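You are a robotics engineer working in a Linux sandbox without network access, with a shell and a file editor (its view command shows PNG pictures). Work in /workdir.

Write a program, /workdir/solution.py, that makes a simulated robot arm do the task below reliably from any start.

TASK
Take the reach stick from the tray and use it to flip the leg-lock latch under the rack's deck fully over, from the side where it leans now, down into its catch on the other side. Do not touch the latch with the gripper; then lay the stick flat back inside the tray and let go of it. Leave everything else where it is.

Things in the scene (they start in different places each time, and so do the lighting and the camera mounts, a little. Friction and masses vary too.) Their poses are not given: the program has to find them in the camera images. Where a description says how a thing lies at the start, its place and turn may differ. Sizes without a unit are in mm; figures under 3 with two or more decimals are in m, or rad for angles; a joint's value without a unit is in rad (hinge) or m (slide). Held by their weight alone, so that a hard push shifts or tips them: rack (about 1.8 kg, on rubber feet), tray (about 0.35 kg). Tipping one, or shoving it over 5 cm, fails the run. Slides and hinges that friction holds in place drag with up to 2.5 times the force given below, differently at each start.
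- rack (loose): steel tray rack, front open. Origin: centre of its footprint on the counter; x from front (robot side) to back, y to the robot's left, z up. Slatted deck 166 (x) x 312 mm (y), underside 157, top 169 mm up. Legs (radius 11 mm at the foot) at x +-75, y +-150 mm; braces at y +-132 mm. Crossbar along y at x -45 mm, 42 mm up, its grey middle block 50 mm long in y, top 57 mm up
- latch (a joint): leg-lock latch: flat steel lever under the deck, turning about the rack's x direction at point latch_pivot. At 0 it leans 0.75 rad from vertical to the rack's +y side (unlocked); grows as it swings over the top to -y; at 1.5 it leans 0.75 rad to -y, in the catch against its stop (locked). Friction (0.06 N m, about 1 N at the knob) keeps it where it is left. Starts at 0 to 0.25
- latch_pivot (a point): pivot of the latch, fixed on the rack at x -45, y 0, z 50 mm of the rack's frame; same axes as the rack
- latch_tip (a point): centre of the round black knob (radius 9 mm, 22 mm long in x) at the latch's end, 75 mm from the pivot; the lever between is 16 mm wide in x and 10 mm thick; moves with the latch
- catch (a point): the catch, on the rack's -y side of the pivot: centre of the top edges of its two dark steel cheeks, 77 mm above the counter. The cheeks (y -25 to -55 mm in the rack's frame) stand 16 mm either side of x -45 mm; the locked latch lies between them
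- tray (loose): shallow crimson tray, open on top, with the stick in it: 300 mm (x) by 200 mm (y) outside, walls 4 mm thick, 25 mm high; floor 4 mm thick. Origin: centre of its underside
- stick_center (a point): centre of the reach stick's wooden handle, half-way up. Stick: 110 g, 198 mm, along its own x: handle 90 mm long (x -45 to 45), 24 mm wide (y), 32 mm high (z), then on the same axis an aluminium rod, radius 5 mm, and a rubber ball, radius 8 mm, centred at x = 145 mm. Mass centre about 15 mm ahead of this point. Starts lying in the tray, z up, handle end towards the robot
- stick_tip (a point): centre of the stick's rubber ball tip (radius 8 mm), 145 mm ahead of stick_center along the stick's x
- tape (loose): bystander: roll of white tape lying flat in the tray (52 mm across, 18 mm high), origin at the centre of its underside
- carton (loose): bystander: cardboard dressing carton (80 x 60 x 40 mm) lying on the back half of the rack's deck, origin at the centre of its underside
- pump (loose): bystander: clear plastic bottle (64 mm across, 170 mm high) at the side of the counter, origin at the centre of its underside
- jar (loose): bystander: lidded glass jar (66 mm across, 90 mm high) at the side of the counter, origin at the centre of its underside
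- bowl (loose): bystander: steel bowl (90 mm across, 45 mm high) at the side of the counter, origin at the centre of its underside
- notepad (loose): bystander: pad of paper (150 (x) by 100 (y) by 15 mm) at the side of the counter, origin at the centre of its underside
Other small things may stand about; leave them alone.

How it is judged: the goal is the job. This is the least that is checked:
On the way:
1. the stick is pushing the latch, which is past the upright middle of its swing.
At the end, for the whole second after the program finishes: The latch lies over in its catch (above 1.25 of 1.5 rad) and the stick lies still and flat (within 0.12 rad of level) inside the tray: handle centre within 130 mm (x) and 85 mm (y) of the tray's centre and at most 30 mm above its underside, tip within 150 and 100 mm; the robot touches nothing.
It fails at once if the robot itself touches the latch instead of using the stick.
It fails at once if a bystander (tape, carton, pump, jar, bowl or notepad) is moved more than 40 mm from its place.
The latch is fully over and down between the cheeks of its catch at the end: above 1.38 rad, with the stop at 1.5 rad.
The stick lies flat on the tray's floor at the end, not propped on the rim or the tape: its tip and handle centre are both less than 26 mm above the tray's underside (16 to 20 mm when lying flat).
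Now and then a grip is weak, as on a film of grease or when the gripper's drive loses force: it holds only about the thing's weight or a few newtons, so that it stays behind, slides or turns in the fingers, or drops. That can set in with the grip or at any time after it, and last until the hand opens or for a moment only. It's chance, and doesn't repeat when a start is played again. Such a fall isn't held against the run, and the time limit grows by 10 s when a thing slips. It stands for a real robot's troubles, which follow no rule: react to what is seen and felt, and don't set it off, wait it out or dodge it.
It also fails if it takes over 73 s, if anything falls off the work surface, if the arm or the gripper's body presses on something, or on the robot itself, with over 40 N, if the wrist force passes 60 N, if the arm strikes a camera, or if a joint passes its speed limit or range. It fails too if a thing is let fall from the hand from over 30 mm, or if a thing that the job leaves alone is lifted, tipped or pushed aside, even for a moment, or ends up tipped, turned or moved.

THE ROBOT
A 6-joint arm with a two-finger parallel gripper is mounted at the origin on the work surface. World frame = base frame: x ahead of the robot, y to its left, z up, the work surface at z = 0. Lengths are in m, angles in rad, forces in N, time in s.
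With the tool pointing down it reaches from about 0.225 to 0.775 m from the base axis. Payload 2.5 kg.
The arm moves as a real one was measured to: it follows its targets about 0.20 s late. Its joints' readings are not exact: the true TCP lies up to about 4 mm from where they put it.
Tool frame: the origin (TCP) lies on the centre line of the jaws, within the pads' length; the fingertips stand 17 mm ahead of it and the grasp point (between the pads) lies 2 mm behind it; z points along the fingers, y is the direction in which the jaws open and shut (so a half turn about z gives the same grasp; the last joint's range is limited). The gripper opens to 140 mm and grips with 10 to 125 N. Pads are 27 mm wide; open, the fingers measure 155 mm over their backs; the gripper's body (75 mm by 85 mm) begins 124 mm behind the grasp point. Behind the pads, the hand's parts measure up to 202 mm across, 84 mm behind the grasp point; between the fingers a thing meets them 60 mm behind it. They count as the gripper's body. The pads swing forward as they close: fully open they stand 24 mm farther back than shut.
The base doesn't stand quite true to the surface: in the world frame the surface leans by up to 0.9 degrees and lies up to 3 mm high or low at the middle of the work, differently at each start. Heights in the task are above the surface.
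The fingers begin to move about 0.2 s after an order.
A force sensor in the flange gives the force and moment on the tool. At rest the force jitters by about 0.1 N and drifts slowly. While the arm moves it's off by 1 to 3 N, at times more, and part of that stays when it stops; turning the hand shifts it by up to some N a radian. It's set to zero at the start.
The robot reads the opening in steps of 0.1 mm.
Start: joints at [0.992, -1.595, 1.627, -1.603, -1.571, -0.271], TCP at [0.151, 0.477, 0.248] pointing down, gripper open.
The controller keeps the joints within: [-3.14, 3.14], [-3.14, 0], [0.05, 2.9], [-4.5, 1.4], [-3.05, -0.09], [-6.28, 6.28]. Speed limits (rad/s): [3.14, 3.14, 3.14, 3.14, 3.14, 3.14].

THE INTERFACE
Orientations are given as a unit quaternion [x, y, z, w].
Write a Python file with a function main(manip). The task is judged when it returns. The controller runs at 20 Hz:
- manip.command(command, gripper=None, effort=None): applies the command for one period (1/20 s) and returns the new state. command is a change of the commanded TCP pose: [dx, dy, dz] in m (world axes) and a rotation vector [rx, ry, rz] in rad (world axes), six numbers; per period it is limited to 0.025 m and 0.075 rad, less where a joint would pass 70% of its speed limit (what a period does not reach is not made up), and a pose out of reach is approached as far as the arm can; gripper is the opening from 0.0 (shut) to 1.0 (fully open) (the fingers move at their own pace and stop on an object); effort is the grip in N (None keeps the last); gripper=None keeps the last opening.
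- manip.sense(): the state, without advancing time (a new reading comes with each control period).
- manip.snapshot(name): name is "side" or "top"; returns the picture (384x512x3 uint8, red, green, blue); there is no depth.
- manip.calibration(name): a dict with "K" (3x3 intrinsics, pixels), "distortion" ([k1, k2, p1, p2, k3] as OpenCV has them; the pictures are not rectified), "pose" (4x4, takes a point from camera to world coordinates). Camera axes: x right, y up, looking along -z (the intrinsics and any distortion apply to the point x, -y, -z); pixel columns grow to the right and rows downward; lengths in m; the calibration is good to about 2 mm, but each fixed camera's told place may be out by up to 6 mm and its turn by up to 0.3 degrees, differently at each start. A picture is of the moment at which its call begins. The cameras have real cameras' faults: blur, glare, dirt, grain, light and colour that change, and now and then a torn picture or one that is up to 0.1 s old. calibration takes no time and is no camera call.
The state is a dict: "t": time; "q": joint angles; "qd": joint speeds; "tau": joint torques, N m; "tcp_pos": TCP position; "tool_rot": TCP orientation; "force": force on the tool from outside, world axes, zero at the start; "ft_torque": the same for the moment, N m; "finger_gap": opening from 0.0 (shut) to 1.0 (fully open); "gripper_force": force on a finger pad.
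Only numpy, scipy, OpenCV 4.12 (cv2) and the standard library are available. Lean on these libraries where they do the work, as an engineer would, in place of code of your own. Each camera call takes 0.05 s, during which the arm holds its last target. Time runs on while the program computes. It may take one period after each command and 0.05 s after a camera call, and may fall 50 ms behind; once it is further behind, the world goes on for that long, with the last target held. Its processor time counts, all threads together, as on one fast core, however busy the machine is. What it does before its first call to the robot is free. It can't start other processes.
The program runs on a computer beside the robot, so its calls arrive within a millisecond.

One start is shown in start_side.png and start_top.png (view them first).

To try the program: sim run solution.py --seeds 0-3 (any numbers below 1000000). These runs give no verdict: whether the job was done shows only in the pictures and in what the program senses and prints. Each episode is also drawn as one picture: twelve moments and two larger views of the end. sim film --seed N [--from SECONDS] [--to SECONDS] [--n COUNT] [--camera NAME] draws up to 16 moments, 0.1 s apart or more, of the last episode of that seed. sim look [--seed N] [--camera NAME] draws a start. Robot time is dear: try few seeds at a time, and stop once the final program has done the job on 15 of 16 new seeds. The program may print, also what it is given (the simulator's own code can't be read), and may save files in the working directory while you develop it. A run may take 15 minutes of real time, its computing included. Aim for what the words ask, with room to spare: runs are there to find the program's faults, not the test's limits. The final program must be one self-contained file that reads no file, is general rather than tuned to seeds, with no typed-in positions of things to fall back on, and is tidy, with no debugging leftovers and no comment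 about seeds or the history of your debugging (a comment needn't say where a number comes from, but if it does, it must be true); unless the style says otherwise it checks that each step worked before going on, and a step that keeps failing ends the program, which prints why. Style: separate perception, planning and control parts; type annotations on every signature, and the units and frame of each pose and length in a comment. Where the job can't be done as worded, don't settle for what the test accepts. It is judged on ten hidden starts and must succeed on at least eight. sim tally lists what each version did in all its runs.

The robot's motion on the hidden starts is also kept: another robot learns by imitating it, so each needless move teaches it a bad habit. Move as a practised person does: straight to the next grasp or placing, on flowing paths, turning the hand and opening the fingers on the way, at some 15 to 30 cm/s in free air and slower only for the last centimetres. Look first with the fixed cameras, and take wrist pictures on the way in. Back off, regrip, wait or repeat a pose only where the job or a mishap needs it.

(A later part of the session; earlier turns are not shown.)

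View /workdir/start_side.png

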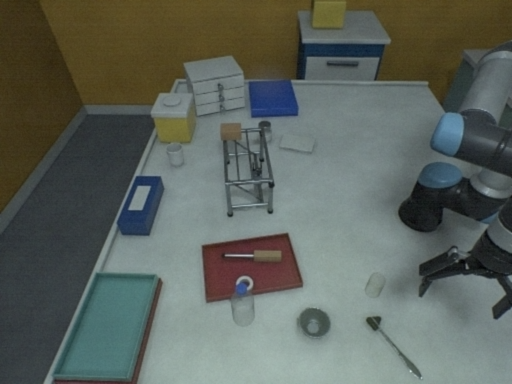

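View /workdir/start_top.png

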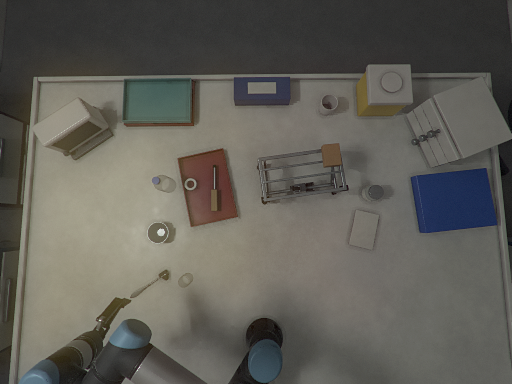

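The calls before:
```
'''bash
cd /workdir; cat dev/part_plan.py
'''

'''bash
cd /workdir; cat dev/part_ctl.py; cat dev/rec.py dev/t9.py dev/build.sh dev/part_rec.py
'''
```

```text
# ======================================================================================
# Planning: paths are dense rows of (pose, speed limit in m/s)
# ======================================================================================

PERIOD = 0.05  # s
CRUISE, BRISK = 0.28, 0.16  # m/s: in free air, and in or just above the rack and the tray
NEAR, SLOW, CREEP = 0.08, 0.028, 0.012  # m/s: close to things, close to contact, feeling for it
ACCELERATION = 0.7  # m/s^2
TURN_ARM = 0.22  # m, how much travel a radian of the hand's turn counts for
MARGIN = 0.03  # m, clearance sought in free air
CLUTTER_HEIGHT = 0.035  # m; with the margin this clears the tray, bowl and notepad
MIN_REACH = 0.23  # m from the base axis to the TCP

FULL_OPENING = 0.140  # m
JAW_CLEARANCE = 0.017  # m, either side of the handle on the way in and out
FINGERTIP = 0.017  # m beyond the TCP
GRASP_HEIGHT = 0.012  # m, TCP above the stick's axis: the fingertips clear the floor

PUSH_ARM = 0.056  # m along the lever: below the knob, well above the catch's cheeks
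ENTRY = (0.078, 0.084)  # m, rack y and z of the rod as it goes in beside the latch
TIP_OUTSIDE, TIP_INSIDE = -0.112, -0.014  # m, rack x of the ball before and during the push
EARLIEST_STOP, LATEST_STOP = 1.14, 1.8  # rad: computed angles at which the stop may be met
CREEP_FROM = 1.37  # rad: the stop is expected beyond this
HOVER = 0.03  # m, length of the straight run on to and off the stick's resting place


def hand_poses(sticks: Array, grip: Array) -> Array:
    """Poses of the hand that bring the stick to `sticks`; the inverse of compose."""
    hands = np.array(sticks, float)
    hands[..., 3:] -= grip[3:]
    hands[..., :3] -= frames(hands)[..., :3, :3] @ grip[:3]
    return hands


def raised(pose: Array, height: float) -> Array:
    """`pose` shifted by `height` (m) along the world's z."""
    return pose + (0, 0, height, 0, 0)


def leg(poses: Array, speed: float) -> Array:
    """A path through the given poses at up to `speed` (m/s)."""
    return np.column_stack([poses, np.full(len(poses), speed)])


def line(start: Array, end: Array, speed: float) -> Array:
    """A straight path between two poses."""
    return leg(np.linspace(start, end, 20), speed)


def curve(controls: Array, count: int) -> Array:
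    """Points on the clamped B-spline with the given control rows (..., rows, columns)."""
    rows = controls.shape[-2]
    degree = min(3, rows - 1)
    knots = np.pad(np.linspace(0, 1, rows - degree + 1), degree, mode="edge")
    return BSpline(knots, np.eye(rows), degree)(np.linspace(0, 1, count)) @ controls


def steps_and_bend_limits(poses: Array) -> tuple[Array, Array]:
    """Lengths (m) of the steps between poses, and the speed (m/s) each bend between allows."""
    steps = np.diff(poses * (1, 1, 1, TURN_ARM, TURN_ARM), axis=-2)
    lengths = np.linalg.norm(steps, axis=-1) + 1e-9
    bends = np.linalg.norm(np.diff(steps / lengths[..., None], axis=-2), axis=-1) + 1e-9
    return lengths, np.sqrt(ACCELERATION * (lengths[..., 1:] + lengths[..., :-1]) / 2 / bends)


def schedule(path: Array) -> Array:
    """One pose per control period along `path`, from rest to rest."""
    path = path[np.append(True, steps_and_bend_limits(path[:, :5])[0] > 1e-6)]
    if len(path) < 3:
        return path[-1:, :5]
    lengths, bend_limits = steps_and_bend_limits(path[:, :5])
    limits = np.minimum(path[:, 5], np.pad(bend_limits, 1))
    run = np.append(0, np.cumsum(lengths))
    speeds = np.sqrt(np.min(limits ** 2 + 2 * ACCELERATION * np.abs(run[:, None] - run), axis=1))
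    times = np.append(0, np.cumsum(2 * lengths / (speeds[1:] + speeds[:-1])))
    ticks = np.linspace(0, times[-1], int(np.ceil(times[-1] / PERIOD)) + 1)[1:]
    return np.column_stack([np.interp(ticks, times, column) for column in path[:, :5].T])


def jaw_opening(half: Array) -> float:
    """The opening (m) with which to take or leave a handle of half size `half` (m)."""
    return 2 * (half[1] + JAW_CLEARANCE)


def hand_spheres(opening: float) -> Array:
    """Rows of (x, y, z, radius) (m, hand's frame) that cover the hand at this opening (m)."""
    spheres = [(0, 0, 0.16, 0.058)]
    for side in (-1, 1):
        spheres += [(0, side * opening / 2, -0.003, 0.016),
                    (0, side * (opening / 2 + 0.008), 0.04, 0.022),
                    (0, side * (0.04 + opening / 4), 0.085, 0.028)]
    return np.array(spheres)


def stick_spheres(grip: Array) -> Array:
    """Like hand_spheres, for the stick held at the pose `grip` in the hand's frame."""
    return np.array([(*to_world(grip, (x, 0, 0)), radius)
                     for x, radius in ((-0.035, 0.02), (0.06, 0.012), (0.1, 0.01), (TIP_X, 0.01))])


def clearances(scene: Scene, hands: Array, opening: float, grip: Array | None = None) -> Array:
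    """For each hand pose, its least distance (m) to the tall things, the clutter and the base.

    A held stick could drop, so no height counts as clearing the tall things with it.
    """
    spheres = hand_spheres(opening)
    is_hand = np.ones(len(spheres), bool)
    if grip is not None:
        spheres = np.vstack([spheres, stick_spheres(grip)])
        is_hand = np.pad(is_hand, (0, len(spheres) - len(is_hand)))
    frame = frames(hands)
    x, y, z = np.moveaxis(frame[..., :3, :3] @ spheres[:, :3].T + frame[..., :3, 3:], -2, 0)
    carton = moved(scene.rack, 0, RACK_HALF[0] / 2)
    boxes = [(scene.rack, *RACK_HALF, DECK_TOP), (carton, 0.06, RACK_HALF[1], CARTON_TOP)]
    boxes += [((*place, 0, 0), PUMP_RADIUS, PUMP_RADIUS, PUMP_HEIGHT) for place in scene.pumps]
    distance = np.inf
    for pose, half_x, half_y, top in boxes:
        cos, sin, dx, dy = np.cos(pose[3]), np.sin(pose[3]), x - pose[0], y - pose[1]
        gaps = np.array([np.abs(cos * dx + sin * dy) - half_x,
                         np.abs(cos * dy - sin * dx) - half_y, np.where(is_hand, z - top, -1.0)])
        outside = np.sqrt(np.sum(np.maximum(gaps, 0) ** 2, axis=0))
        distance = np.minimum(distance, outside + np.minimum(gaps.max(axis=0), 0))
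    return np.stack([np.min(distance - spheres[:, 3], axis=-1),
                     np.min(z - spheres[:, 3], axis=-1) - CLUTTER_HEIGHT,
                     np.hypot(hands[..., 0], hands[..., 1]) - MIN_REACH], axis=-1)


def route(scene: Scene, start: Array, goal: Array, opening: float, grip: Array | None,
          leave: Array | None, descend: bool) -> Array:
    """The quickest smooth, clear path between two hand poses, with the jaws at `opening` (m).

    It starts in the world direction `leave`, if given; with `descend` it ends along the fingers.
    """
    arrive = frames(goal)[:3, 2] if descend else None

    def spline(shapes: Array, count: int) -> Array:
        """A shape: shift of the middle (m, world), its turn (rad), the run of both ends (m)."""
        rows = np.tile([start, start, (start + goal) / 2, goal, goal], (len(shapes), 1, 1))
        rows[:, 2, :4] += shapes[:, :4]
        for row, direction, run in ((1, leave, shapes[:, 4:5]), (3, arrive, shapes[:, 5:6])):
            if direction is None:
                rows[:, row] += 0.4 * (rows[:, 2] - rows[:, row])
            else:
                rows[:, row, :3] += run * direction
        return curve(rows, count)

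    # An end may itself lie inside the margin; the allowance for that fades along the way.
    allowed = np.maximum(MARGIN - clearances(scene, np.array([start, goal]), opening, grip), 0)

    def squeeze(poses: Array) -> Array:
        """How far (m) each path cuts into the margin."""
        fade = np.maximum(1 - np.linspace(0, 4, poses.shape[1]), 0)[:, None]
        wanted = MARGIN - fade * allowed[0] - fade[::-1] * allowed[1]
        return np.max(wanted - clearances(scene, poses, opening, grip), axis=(1, 2), initial=0)

    def score(shapes: Array) -> Array:
        poses = spline(shapes, 24)
        lengths, bend_limits = steps_and_bend_limits(poses)
        speeds = np.minimum(CRUISE, np.pad(bend_limits, ((0, 0), (1, 0)), "edge"))
        climb = 0 if grip is None else poses[..., 2].max(axis=1)
        return -np.sum(lengths / speeds, axis=1) - 3 * climb - 5000 * squeeze(poses) ** 2

    for reach in (0.12, 0.25, 0.4):  # m, how far the middle may be shifted
        span = (reach, reach, reach if grip is None else 0.06, 2 * reach, 0.045, 0.055)
        shape, _ = maximise(score, (-reach / 2, 0, 0.05, 0, 0.06, 0.07), span, count=60, rounds=7)
        poses = spline(shape[None], 120)
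        if squeeze(poses)[0] < 0.012:
            return leg(poses[0], CRUISE)
    raise StepFailed("there is no clear way for the hand")


def is_close(hand: Array, other: Array) -> bool:
    """Whether two hand poses are about one above the other and face the same way."""
    return np.hypot(*(hand - other)[:2]) < 0.04 and abs(hand[3] - other[3]) < 0.2


def way_out(scene: Scene, start: Array, opening: float, grip: Array | None) -> Array:
    """The path, if any, that frees the hand: back if the rod is under the rack, up if it is low."""
    if grip is not None:
        stick = compose(start, grip)
        back = -frames(stick)[:3, 0]
        back[2] = max(back[2], 0)  # never down into the counter
        shifts = np.outer(np.arange(0, 0.2, 0.01), back) + (0, 0, 0.006)
        balls = to_local(scene.rack, to_world(stick, (TIP_X, 0, 0)) + shifts)
        free = np.argmax(np.any(np.abs(balls[:, :2]) > RACK_HALF + 2 * BALL_RADIUS, axis=1))
        if free > 0:
            corners = start + np.pad(shifts[[0, 0, free, free]], ((0, 0), (0, 2)))
            return leg(curve(np.array([start, *corners, raised(corners[-1], HOVER)]), 40), NEAR)
    if clearances(scene, start, opening, grip)[1] < 0:
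        return line(start, raised(start, HOVER), BRISK)
    return leg(start[None], BRISK)


def travel(scene: Scene, lead: Array, goal: Array, opening: float, grip: Array | None,
           descend: bool) -> Array:
    """The path `lead`, flowing on to the hand pose `goal`."""
    start = lead[-1, :5]
    if is_close(start, goal):
        return np.vstack([lead, line(start, goal, BRISK)])
    leave = None
    if len(lead) > 1:
        leave = lead[-1, :3] - lead[-2, :3]
        leave /= np.linalg.norm(leave)
    return np.vstack([lead, route(scene, start, goal, opening, grip, leave, descend)])


def finger_room(scene: Scene, sticks: Array, half: Array, along: float) -> Array:
    """Like stick_room, for the ground the fingers sweep to grasp at the stick's x `along` (m)."""
    reach = np.linspace(half[1], jaw_opening(half) / 2 + 0.008, 4)
    swept = np.array([(along + x, side * y, 0) for x in (-0.014, 0, 0.014) for y in reach
                      for side in (-1, 1)])
    inside, from_tape = room_in_tray(scene, sticks, swept)
    from_walls = np.maximum(inside.min(axis=1), -inside.max(axis=1) - TRAY_WALL)
    return np.minimum(from_walls, from_tape.min(axis=1))


def choose_grip(scene: Scene, stick: Stick) -> Array:
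    """The stick's pose in the hand's frame: at its balance, unless the fingers lack room there."""
    places = BALANCE_X + 0.005 * np.arange(-9, 4)
    room = np.array([finger_room(scene, stick.pose[None], stick.half, x)[0] for x in places])
    best = np.argmax(np.minimum(room, 0.008) - 0.1 * np.abs(places - BALANCE_X))
    height = GRASP_HEIGHT - (HANDLE_HALF[2] - stick.half[2])
    if room[best] < 0:  # hemmed in: keep the fingertips above the walls
        height = max(height, TRAY_HEIGHT + 0.002 + FINGERTIP - stick.pose[2])
    return np.array([-places[best], 0, -height, 0, 0])


def choose_rest(scene: Scene, half: Array) -> Array:
    """Pose at which to lay the stick: room all round, and little travel and turn to get there."""
    front = to_world(scene.rack, (TIP_OUTSIDE - TIP_X, 0, 0))

    def score(in_tray: Array) -> Array:
        poses = compose(scene.tray, in_tray)
        hands = hand_poses(poses, np.array([-BALANCE_X, 0, -GRASP_HEIGHT, 0, 0]))
        room = np.minimum.reduce([stick_room(scene, poses, half),
                                  finger_room(scene, poses, half, BALANCE_X),
                                  clearances(scene, hands, jaw_opening(half))[:, 0]])
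        detour = (np.linalg.norm(poses[:, :3] - front, axis=1)
                  + TURN_ARM * np.abs(poses[:, 3] - scene.rack[3]))
        return np.minimum(room, MARGIN) - 0.02 * detour

    best, _ = maximise(score, (-0.05, 0, TRAY_WALL + half[2], 0, 0), (0.04, 0.06, 0, 0.4, 0),
                       count=80, rounds=6)
    return compose(scene.tray, best)


def standby_poses(scene: Scene, hand: Array, opening: float) -> list[Array]:
    """Poses that take the empty hand ever further out of the cameras' view of what is below it."""
    radius, bearing = np.hypot(*hand[:2]), np.arctan2(hand[1], hand[0])
    least, high = MIN_REACH + 2 * MARGIN, CARTON_TOP + MARGIN + FINGERTIP

    def at(radius: float, turn: float, height: float) -> Array:
        return np.array([radius * np.cos(bearing + turn), radius * np.sin(bearing + turn), height,
                         hand[3] + turn, 0])

    back = at(max(radius - 0.15, least), 0, 0.14)
    if clearances(scene, back, opening)[0] < MARGIN:
        back[2] = high
    return [back, at(least, -0.6, high), at(least, 0.8, high)]


def rod_on_latch(angles: Vector) -> Array:
    """The rod's centre (m, rack y and z) as it bears on the lever at these latch angles."""
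    lean = LATCH_LEAN - np.asarray(angles)
    offset = LEVER_HALF_THICKNESS + ROD_RADIUS
    return PIVOT[1:] + np.stack([PUSH_ARM * np.sin(lean) + offset * np.cos(lean),
                                 PUSH_ARM * np.cos(lean) - offset * np.sin(lean)], axis=-1)


def latch_angle_at(rack: Array, stick: Array) -> float:
    """The latch angle (rad) at which the lever bears on the rod of a stick with this pose."""
    _, y, z = to_local(rack, to_world(stick, (TIP_X + PIVOT[0] - TIP_INSIDE, 0, 0))) - PIVOT
    offset = LEVER_HALF_THICKNESS + ROD_RADIUS
    return float(LATCH_LEAN - np.arctan2(y, z) + np.arctan2(offset, PUSH_ARM))


def stick_at(rack: Array, tips: Vector) -> Array:
    """Level poses of the stick, along the rack's x, with its ball at `tips` (m, rack's frame)."""
    centres = to_world(rack, np.subtract(tips, (TIP_X, 0, 0)))
    return np.concatenate([centres, np.broadcast_to(rack[3:], centres.shape[:-1] + (2,))], axis=-1)


def push_path(rack: Array, start: Array, grip: Array) -> Array:
    """From the hand pose `start`: in beside the latch, then round its pivot to beyond the stop."""
    def hands(tips: Vector) -> Array:
        return hand_poses(stick_at(rack, tips), grip)

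    def arc(first: float, last: float) -> Array:
        return hands(np.insert(rod_on_latch(np.linspace(first, last, 30)), 0, TIP_INSIDE, axis=1))

    swing = arc(0.1, EARLIEST_STOP)
    lead = swing[0] + 6 * (swing[0] - swing[1])
    way_in = hands([(x, *ENTRY) for x in (TIP_OUTSIDE + 0.025, TIP_INSIDE - 0.02, TIP_INSIDE)])
    return np.vstack([leg(curve(np.vstack([start, way_in, lead, swing[0]]), 60), BRISK),
                      leg(swing, NEAR), leg(arc(EARLIEST_STOP, CREEP_FROM), SLOW),
                      leg(arc(CREEP_FROM, LATEST_STOP), CREEP)])


def withdraw_path(rack: Array, start: Array, grip: Array) -> Array:
    """From the hand pose `start`: off the lever, then back along the stick and out of the rack."""
    lean = min(LATCH_LEAN - latch_angle_at(rack, compose(start, grip)), 0)
    away = 0.012 * np.array([0, np.cos(lean), -np.sin(lean)])
    off = start + np.pad(frames(rack)[:3, :3] @ away, (0, 2))
    stick = compose(off, grip)
    depth = max(to_local(rack, to_world(stick, (TIP_X, 0, 0)))[0] - TIP_OUTSIDE, 0.001)
    out = np.pad(-depth / np.cos(stick[4]) * frames(stick)[:3, 0], (0, 2))
    out[2] = max(out[2], CLUTTER_HEIGHT + MARGIN + FINGERTIP - off[2])
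    return leg(curve(np.array([start, off, off, off + 0.3 * out, off + out]), 50), BRISK)
```

```text
# ======================================================================================
# Control: the robot's motions and senses, then the job's steps
# ======================================================================================

GRIP_EFFORT = 60.0  # N
FIRM_FORCE = 48.0  # N on a pad; the reading sags below this when the grip is weak
EMPTY_GAP = 0.012  # m: jaws closer than this hold nothing
BUMP_FORCE = 12.0  # N, a sudden change that means something was run into
TOUCH_FORCE = 4.0  # N, a sudden lift that means the floor was reached
STOP_FORCE = 4.0  # N sideways at the rod: more than the latch's friction gives near its stop
JAM_FORCE = 6.5  # N sideways at the rod: more than it gives anywhere
HEIGHT_NOISE = 0.007  # m, in the held stick's height as the cameras give it
SLIP_LIMITS = np.array([0.020, np.inf, 0.011, np.inf, 0.12])  # m and rad, in the hand's frame
SEEN_OVER = 0.9  # rad: the pictures tell the latch's side; only touch tells its last degrees
MAX_TRIES = 6


class Mishap(Exception):
    """Something went wrong that another try may put right; the message says what."""


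class Robot:
    """Follows paths, and reads the arm's senses and the cameras."""

    CAMERAS = ("top", "side")

    def __init__(self, manip: Any) -> None:
        self.manip = manip
        self.cameras = [Camera(manip.calibration(name)) for name in self.CAMERAS]
        self.state = manip.sense()
        self.target = self.read_pose(0.0)  # the hand pose last commanded
        self.opening = FULL_OPENING  # m, as ordered
        self.holding = False
        self.weak_periods = 0  # how long the grip has now been weak
        self.wavered = False  # whether it has been weak at all since the fingers closed
        self.forces = deque([self.state["force"]], maxlen=8)  # N, world: the latest readings
        self.trail = deque([self.target], maxlen=6)  # the hand's latest poses

    def read_pose(self, near_yaw: float) -> Array:
        """The hand's pose as the joints read it, its yaw within half a turn of `near_yaw`."""
        x, y, z = Rotation.from_quat(self.state["tool_rot"]).apply((1, 0, 0))
        yaw = near_yaw + wrap(np.arctan2(y, x) - near_yaw)
        return np.array([*self.state["tcp_pos"], yaw, -np.arcsin(z)])

    @property
    def pose(self) -> Array:
        """The hand's pose."""
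        return self.read_pose(self.target[3])

    @property
    def gap(self) -> float:
        """The jaws' opening (m)."""
        return self.state["finger_gap"] * FULL_OPENING

    @property
    def jolt(self) -> Array:
        """The force's change (N, world) over the last moments; the reading itself drifts."""
        return self.state["force"] - np.median(self.forces, axis=0)

    def grips_firmly(self) -> bool:
        """Whether the jaws press on something about as hard as ordered."""
        return self.gap > EMPTY_GAP and self.state["gripper_force"] > FIRM_FORCE

    def grip_failing(self) -> bool:
        """Whether the grip is weak for more than a flicker."""
        return self.weak_periods > 3

    def touches_below(self, hover: Array, force: float) -> bool:
        """Whether the hand has come down past the pose `hover` and feels a lift of `force` (N)."""
        return self.pose[2] < hover[2] and is_close(self.pose, hover) and self.jolt[2] > force

    def step(self, pose: Array) -> None:
        """Command the hand to `pose` for one period, minding the grip."""
        old, new = frames([self.target, pose])[:, :3, :3]
        turn = Rotation.from_matrix(new @ old.T).as_rotvec()
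        self.forces.append(self.state["force"])
        self.state = self.manip.command([*(pose[:3] - self.target[:3]), *turn],
                                        gripper=self.opening / FULL_OPENING, effort=GRIP_EFFORT)
        self.target = pose
        self.trail.append(self.pose)
        weak = self.holding and not self.grips_firmly()
        self.weak_periods = self.weak_periods + 1 if weak else 0
        self.wavered = self.holding and (self.wavered or weak)
        if self.holding and self.gap < EMPTY_GAP:
            self.holding = False
            raise Mishap("the stick slipped out of the fingers")

    def wait(self, seconds: float, until: Callable[[], bool] = lambda: False) -> bool:
        """Hold still for up to `seconds`; True if `until` came true."""
        for _ in range(round(seconds / PERIOD)):
            if until():
                return True
            self.step(self.target)
        return until()

    def follow(self, path: Array, until: Callable[[], bool] = lambda: False) -> bool:
        """Run along `path` till the arm, which lags, is there; True if `until` cut it short."""
        poses = schedule(path)
        for index, pose in enumerate(np.pad(poses, ((0, 10), (0, 0)), "edge")):
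            self.step(pose)
            if until():
                return True
            if np.linalg.norm(self.jolt) > BUMP_FORCE:
                self.recoil(self.trail[0])
                self.wait(0.4)
                raise Mishap("the hand or the stick ran into something")
            if index >= len(poses) - 1 and np.linalg.norm(self.pose[:3] - pose[:3]) < 0.0015:
                break
        return False

    def recoil(self, pose: Array) -> None:
        """Take the target, which runs ahead of the arm, back to `pose` as fast as is allowed."""
        change = np.abs(pose - self.target)
        periods = int(max(np.linalg.norm(change[:3]) / 0.02, change[3:].sum() / 0.06)) + 1
        for between in np.linspace(self.target, pose, periods + 1)[1:]:
            self.step(between)

    def release(self, opening: float) -> None:
        """Open the jaws to `opening` (m) and wait until they are well clear."""
        self.holding, self.opening = False, opening
        if not self.wait(1.5, lambda: self.gap > opening - 0.012):
            raise StepFailed("the fingers do not open")

    def look(self, pictures: int) -> list[View]:
        """The top and the side view, each from 1 or 3 pictures."""
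        shots = [[self.manip.snapshot(name) for name in self.CAMERAS] for _ in range(pictures)]
        self.state = self.manip.sense()
        return [View(camera, own) for camera, own in zip(self.cameras, zip(*shots))]


class Job:
    """The steps of the job, each checked before the next."""

    def __init__(self, robot: Robot) -> None:
        self.robot = robot
        try:
            self.scene, self.stick = survey(robot.look(3))  # the stick as last seen or put down
        except StepFailed as failure:
            self.report(f"{failure}; looking again")
            self.scene, self.stick = survey(robot.look(3))
        self.taken = self.grip = np.zeros(5)  # its pose in the hand's frame: as taken, and now
        self.slips_seen = self.doubts = 0
        self.locked = False

    def run(self) -> None:
        """Do the job, carrying on from wherever a mishap leaves it."""
        robot = self.robot
        for _ in range(MAX_TRIES):
            try:
                if not robot.holding:
                    self.pick_up()
                self.lay_down(None if self.locked else self.flip_latch())
                if not self.locked:
                    continue  # with a fresh grip, where the stick now lies
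            except Mishap as mishap:
                self.report(str(mishap))
            if not robot.holding:
                views = self.find_stick_again()
                if self.locked:
                    self.check_latch(views)
                if self.locked and self.stick.in_tray:
                    self.report("done: the latch is in its catch and the stick lies in the tray")
                    return
                self.report("taking the stick again")
        raise StepFailed(f"the troubles above did not clear in {MAX_TRIES} tries")

    def report(self, text: str) -> None:
        """Print a line with the time."""
        print(f"{self.robot.state['t']:5.1f} s  {text}")

    def way_to(self, goal: Array, descend: bool = False, lead: Array | None = None) -> Array:
        """A path from where the hand is to the hand pose `goal`; it begins with `lead` if given."""
        robot = self.robot
        opening, grip = (robot.gap, self.grip) if robot.holding else (robot.opening, None)
        if lead is None:
            lead = way_out(self.scene, robot.target, opening, grip)
        return travel(self.scene, lead, goal, opening, grip, descend)

    def pick_up(self) -> None:
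        """Grasp the handle from above."""
        robot, opening = self.robot, jaw_opening(self.stick.half)
        self.grip = choose_grip(self.scene, self.stick)
        grasp = hand_poses(self.stick.pose, self.grip)
        hover = moved(grasp, HOVER)
        robot.opening = opening
        if robot.target[2] < hover[2] and is_close(robot.target, grasp):  # already astride it
            path = line(robot.target, grasp, NEAR)
        else:
            path = np.vstack([self.way_to(hover, descend=True),
                              line(hover, grasp, NEAR if self.stick.in_tray else SLOW)])
        if robot.follow(path, lambda: robot.touches_below(hover, 2 * TOUCH_FORCE)):
            robot.recoil(moved(robot.pose, 0.004))
            self.grip[2] -= robot.target[2] - grasp[2]
        self.taken = self.grip.copy()
        for _ in range(2):
            robot.opening = 0.0
            robot.wait(1.0, lambda: robot.grips_firmly() or robot.gap < EMPTY_GAP)
            if robot.grips_firmly() and robot.gap < 2 * HANDLE_HALF[2] + 0.003:
                robot.holding = True
                return
            missed = robot.gap < EMPTY_GAP
            robot.release(opening)
            if missed:
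                break
        raise Mishap("the fingers did not get a firm hold of the handle")

    def check_grip(self) -> None:
        """Look at the held stick and note how it now sits in the hand."""
        for pictures in (1, 3):
            seen = see_grip(self.robot.look(pictures), self.robot.pose, self.grip, self.stick.half)
            if seen is not None and np.all(np.abs(seen - self.grip) < SLIP_LIMITS + HEIGHT_NOISE):
                break
        if seen is None:
            self.report("the held stick does not show; going by touch")
            return
        self.grip = seen.copy()
        if self.stick.in_tray:  # taken off a known floor: discount the pictures' rough height
            self.grip[2] -= np.clip(seen[2] - self.taken[2], -HEIGHT_NOISE, HEIGHT_NOISE)

    def flip_latch(self) -> Array | None:
        """Carry the stick to the rack and push the latch over; sets `locked` if that worked.

        Gives the path out of the rack, if that is still to be run.
        """
        robot, rack = self.robot, self.scene.rack
        before = hand_poses(stick_at(rack, (TIP_OUTSIDE, *ENTRY)), self.grip)
        if robot.follow(self.way_to(before), robot.grip_failing):
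            self.report("the grip went weak; setting the stick down for a fresh one")
            return None
        self.check_grip()
        if np.any(np.abs(self.grip - self.taken) > SLIP_LIMITS):
            self.slips_seen += 1
            if self.slips_seen == 1:  # if it looks so again, work with it as it sits
                self.report("the stick moved in the fingers; setting it down for a fresh grip")
                return None

        resisted, stopped = self.push(), robot.target
        angle = latch_angle_at(rack, compose(stopped, self.grip))
        clean = resisted and angle > CREEP_FROM and not robot.wavered
        if not clean:  # the stick may have turned: see how it sits, before and after pulling out
            self.check_grip()
            robot.follow(withdraw_path(rack, stopped, self.grip))
            self.check_grip()
            angle = latch_angle_at(rack, compose(stopped, self.grip))
        self.locked = resisted and angle > EARLIEST_STOP
        self.report(f"the latch's stop was felt at {angle:.2f} rad" if self.locked
                    else f"the push ended at {angle:.2f} rad without meeting the latch's stop")
        return withdraw_path(rack, stopped, self.grip) if clean else None

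    def check_latch(self, views: Sequence[View]) -> None:
        """Confirm by sight that the latch is over; a second push that meets the stop settles it."""
        angle = see_latch_angle(views, self.scene.rack)
        if angle < SEEN_OVER:
            angle = see_latch_angle(self.robot.look(3), self.scene.rack)
        self.report(f"the latch's knob is seen at {angle:.2f} rad")
        if angle < SEEN_OVER:
            self.doubts += 1
            self.locked = self.doubts > 1

    def push(self) -> bool:
        """Reach in and swing the latch over; True if the push ended against something firm."""
        robot, rack = self.robot, self.scene.rack
        # The moment about the upright measures the sideways push far better than the force does.
        arm = self.grip[0] + TIP_X + PIVOT[0] - TIP_INSIDE  # m
        free_moment = robot.state["ft_torque"][2]

        def resisted() -> bool:
            near_stop = latch_angle_at(rack, compose(robot.pose, self.grip)) > EARLIEST_STOP
            force = abs(robot.state["ft_torque"][2] - free_moment) / arm
            return force > (STOP_FORCE if near_stop else JAM_FORCE)

        robot.follow(push_path(rack, robot.target, self.grip),
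                     lambda: resisted() or robot.grip_failing())
        outcome = resisted()
        robot.recoil(robot.pose)
        return outcome

    def lay_down(self, lead: Array | None) -> None:
        """After the path `lead`, if any, lower the stick, level, to the tray's floor; let go."""
        robot, stick = self.robot, self.stick
        just_lifted = stick.in_tray and is_close(robot.pose, hand_poses(stick.pose, self.grip))
        if just_lifted:  # straight back down
            rest, lead = stick.pose, leg(robot.target[None], BRISK)
        else:
            rest = choose_rest(self.scene, stick.half)
        as_taken = stick.in_tray and np.array_equal(self.grip[2:], self.taken[2:])
        doubt = 0.004 if as_taken and not robot.wavered else 0.013  # m, in the height of the touch
        hover, near, close, deepest = (hand_poses(moved(rest, up), self.grip)
                                       for up in (HOVER, doubt + 0.013, doubt, -doubt - 0.002))
        path = np.vstack([self.way_to(hover, True, lead), line(hover, near, NEAR),
                          line(near, close, SLOW), line(close, deepest, CREEP)])
        force = TOUCH_FORCE if robot.grips_firmly() else TOUCH_FORCE / 2
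        if robot.follow(path, lambda: robot.touches_below(hover, force)):
            robot.recoil(robot.pose)
        between_jaws = compose(robot.target, self.grip * (1, 0, 1, 1, 1))
        self.stick = Stick(np.append(between_jaws[:2], rest[2:]), stick.half, True)
        robot.release(jaw_opening(stick.half))

    def find_stick_again(self) -> list[View]:
        """Draw the empty hand back, further if it hides the stick, and find it; gives the views."""
        robot = self.robot
        robot.opening = jaw_opening(self.stick.half)
        for standby in standby_poses(self.scene, robot.target, robot.opening):
            robot.follow(self.way_to(standby))
            for pictures in (1, 3):
                views = robot.look(pictures)
                stick = find_lying_stick(views, self.scene, self.stick.pose)
                if stick is not None and (stick.in_tray or pictures == 3):
                    self.stick = stick
                    return views
        raise StepFailed("the stick is nowhere to be seen")


def main(manip: Any) -> None:
    """Entry point: do the job, or print why it cannot be done."""
    try:
        Job(Robot(manip)).run()
    except (StepFailed, Mishap) as failure:
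        print(f"giving up: {failure}")
import sys,pickle,cv2,numpy as np; sys.path.insert(0,'/workdir'); import solution as S
from scipy.spatial.transform import Rotation as R
np.set_printoptions(suppress=True,linewidth=220,precision=3)
class U(pickle.Unpickler):
    def find_class(s,m,n): return getattr(S,n) if n in('Scene','Stick') else super().find_class(m,n)
def load(h): return U(open(f'/workdir/data/run_{h}.pkl','rb')).load()
def scene(d):
    sc,st,fr=[m for m in d['marks'] if m[0]=='survey'][0][2]['res']; cams=[S.Camera(d['cal'][n]) for n in('top','side')]
    for c,f in zip(cams,fr): c.frame=f
    return S.Scene(**sc),S.Stick(**st),cams
def views(d,cams,npic): return [S.View(c,[d['pics'][npic-2+i][2]]) for i,c in enumerate(cams)]
def pr(c,p): h=np.asarray(p)@c.projection[:,:3].T+c.projection[:,3]; return h[...,:2]/h[...,2:]
def tile(c,im,pose,extra=None,W=80,Z=3,txt=''):
    im=cv2.remap(im,*c.maps,cv2.INTER_CUBIC); o=np.clip((pr(c,S.to_world(pose,(.08,0,0)))-W/2).astype(int),0,(512-W,384-W))
    v=cv2.resize(np.clip(im[o[1]:o[1]+W,o[0]:o[0]+W,::-1]/np.percentile(im,70)*190,0,255).astype(np.uint8),None,fx=Z,fy=Z,interpolation=cv2.INTER_CUBIC)
    for P,col in((S.to_world(pose,[(x,0,0) for x in(-.045,.045,.1,.145)]),(0,255,0)),(extra,(0,0,255))):
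        if P is not None:
            for u in (pr(c,P)-o+.5)*Z-.5: cv2.circle(v,tuple(u.round().astype(int)),1,col,-1)
    cv2.putText(v,txt,(2,12),0,.4,(0,255,255)); return v
from rec import *
import common,collections
rng=np.random.default_rng(int(sys.argv[1])); yy,xx=np.mgrid[:384,:512]; C=collections.Counter(); E=[]
for sd in range(24):
    d=common.load(sd); mk=lambda P:[S.View(S.Camera(d['cal'][n]),p) for n,p in zip(('top','side'),P)]
    V=mk([d['top'],d['side']]); sc,st=S.survey(V)
    for trial in range(4):
        tgt=[st.pose[:3],sc.tape,sc.rack[:3],sc.tray[:3]][trial]; k=int(rng.random()<.3); c=pr(V[k].camera,tgt)+rng.normal(size=2)*10
        a=(rng.uniform(.35,.7)*np.exp(-((xx-c[0])**2+(yy-c[1])**2)/2/rng.uniform(12,35)**2))[...,None]; P=[d['top'],d['side']]
        lv=np.median(P[k][0][100:300,130:400].reshape(-1,3),0); kind=rng.choice([1.15,.35])
        P[k]=[np.clip(p*(1-a)+a*lv*kind+rng.normal(size=p.shape)*3,0,255).astype(np.uint8) for p in P[k]]
        try:
            s2,t2=S.survey(mk(P)); e=[np.abs(t2.pose-st.pose)[:3].max(),abs(t2.pose[3]-st.pose[3]),np.abs(s2.rack-sc.rack)[:2].max(),abs(s2.rack[3]-sc.rack[3]),np.abs(s2.tape-sc.tape).max()]; E.append(e)
            if e[0]>.004 or e[2]>.004 or e[4]>.008 or not t2.in_tray: print(sd,trial,k,kind,round(a.max(),2),np.round(e,3),t2.in_tray)
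        except S.StepFailed as x: print(sd,trial,k,kind,round(a.max(),2),x)
print(np.percentile(E,[50,95,100],axis=0))
cd /workdir; cat dev/part_{head,perc,plan,ctl}.py > solution.py; cat solution.py dev/part_rec.py > dev/exp.py

import pickle as _pk, hashlib as _hl, time as _tm
_main=main
class _Rec:
    def __init__(s,m): s.m=m; s.log=[]; s.pics=[]; s.marks=[]; s.t0=None; s.opened=False; s.inj=None
    def command(s,c,gripper=None,effort=None):
        inj=s.inj; t=s.m.sense()['t']
        if s.t0 is None and s.m.sense()['gripper_force']>5: s.t0=t
        if inj and inj[0]=='drop' and s.t0 is not None and inj[1]<=t-s.t0<inj[1]+.3: gripper=.3
        if inj and inj[0]=='soft' and not s.opened:
            effort=10
            if s.t0 is not None and gripper>0: s.opened=True
        st=s.m.command(c,gripper=gripper,effort=effort); s.log.append((np.array(c),gripper,st))
        if inj and inj[0]=='sag' and s.t0 is not None and not s.opened:
            s.opened=gripper>0
            if t-s.t0>inj[1]: st=dict(st,gripper_force=st['gripper_force']*.3)
        if inj and inj[0]=='soft' and not s.opened: st=dict(st,gripper_force=st['gripper_force']*6)
        return st
    def sense(s):
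        st=s.m.sense()
        return dict(st,gripper_force=st['gripper_force']*6) if s.inj and s.inj[0]=='soft' and not s.opened else st
    def calibration(s,n): return s.m.calibration(n)
    def snapshot(s,n):
        st=s.m.sense(); p=s.m.snapshot(n); s.pics.append((n,st,p)); return p
    def mark(s,n,d=None): s.marks.append((n,s.m.sense()['t'],d))
def main(manip):
    r=_Rec(manip); globals()['_R']=r
    cal={n:manip.calibration(n) for n in('top','side')}
    import json
    r.inj=json.load(open('/workdir/dev/inject.json')).get(_hl.md5(np.array(cal['top']['pose']).tobytes()).hexdigest()[:8]); print('inject',r.inj)
    if r.inj and r.inj[0]=='tilt':
        sv=globals()['survey']
        def sv2(v):
            a,b=sv(v); b.pose[4]=r.inj[1]; return a,b
        globals()['survey']=sv2
    try: _main(r)
    finally:
        h=_hl.md5(np.array(cal['top']['pose']).tobytes()).hexdigest()[:8]; print('ID',h)
        _pk.dump(dict(cal=cal,log=r.log,pics=r.pics,marks=r.marks),open(f'/workdir/data/run_{h}.pkl','wb'))
def _tap(name):
    f=globals()[name]
    def g(*a,**k):
        t=_tm.process_time(); r=f(*a,**k)
        _R.marks.append((name,_R.m.sense()['t'],dict(args=[x for x in a if isinstance(x,np.ndarray)],res=r if name!='survey' else (dict(vars(r[0])),dict(vars(r[1])),[v.camera.frame.copy() for v in a[0]]),npic=len(_R.pics),cpu=_tm.process_time()-t)))
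        if name=='find_lying_stick' and r is not None: _R.marks[-1][2]['res']=dict(pose=r.pose.copy(),half=r.half)
        if name=='see_grip': print('   grip',None if r is None else (r*1000).round(0))
        return r
    globals()[name]=g
for _n in('survey','see_grip','see_latch_angle','find_lying_stick'): _tap(_n)
```

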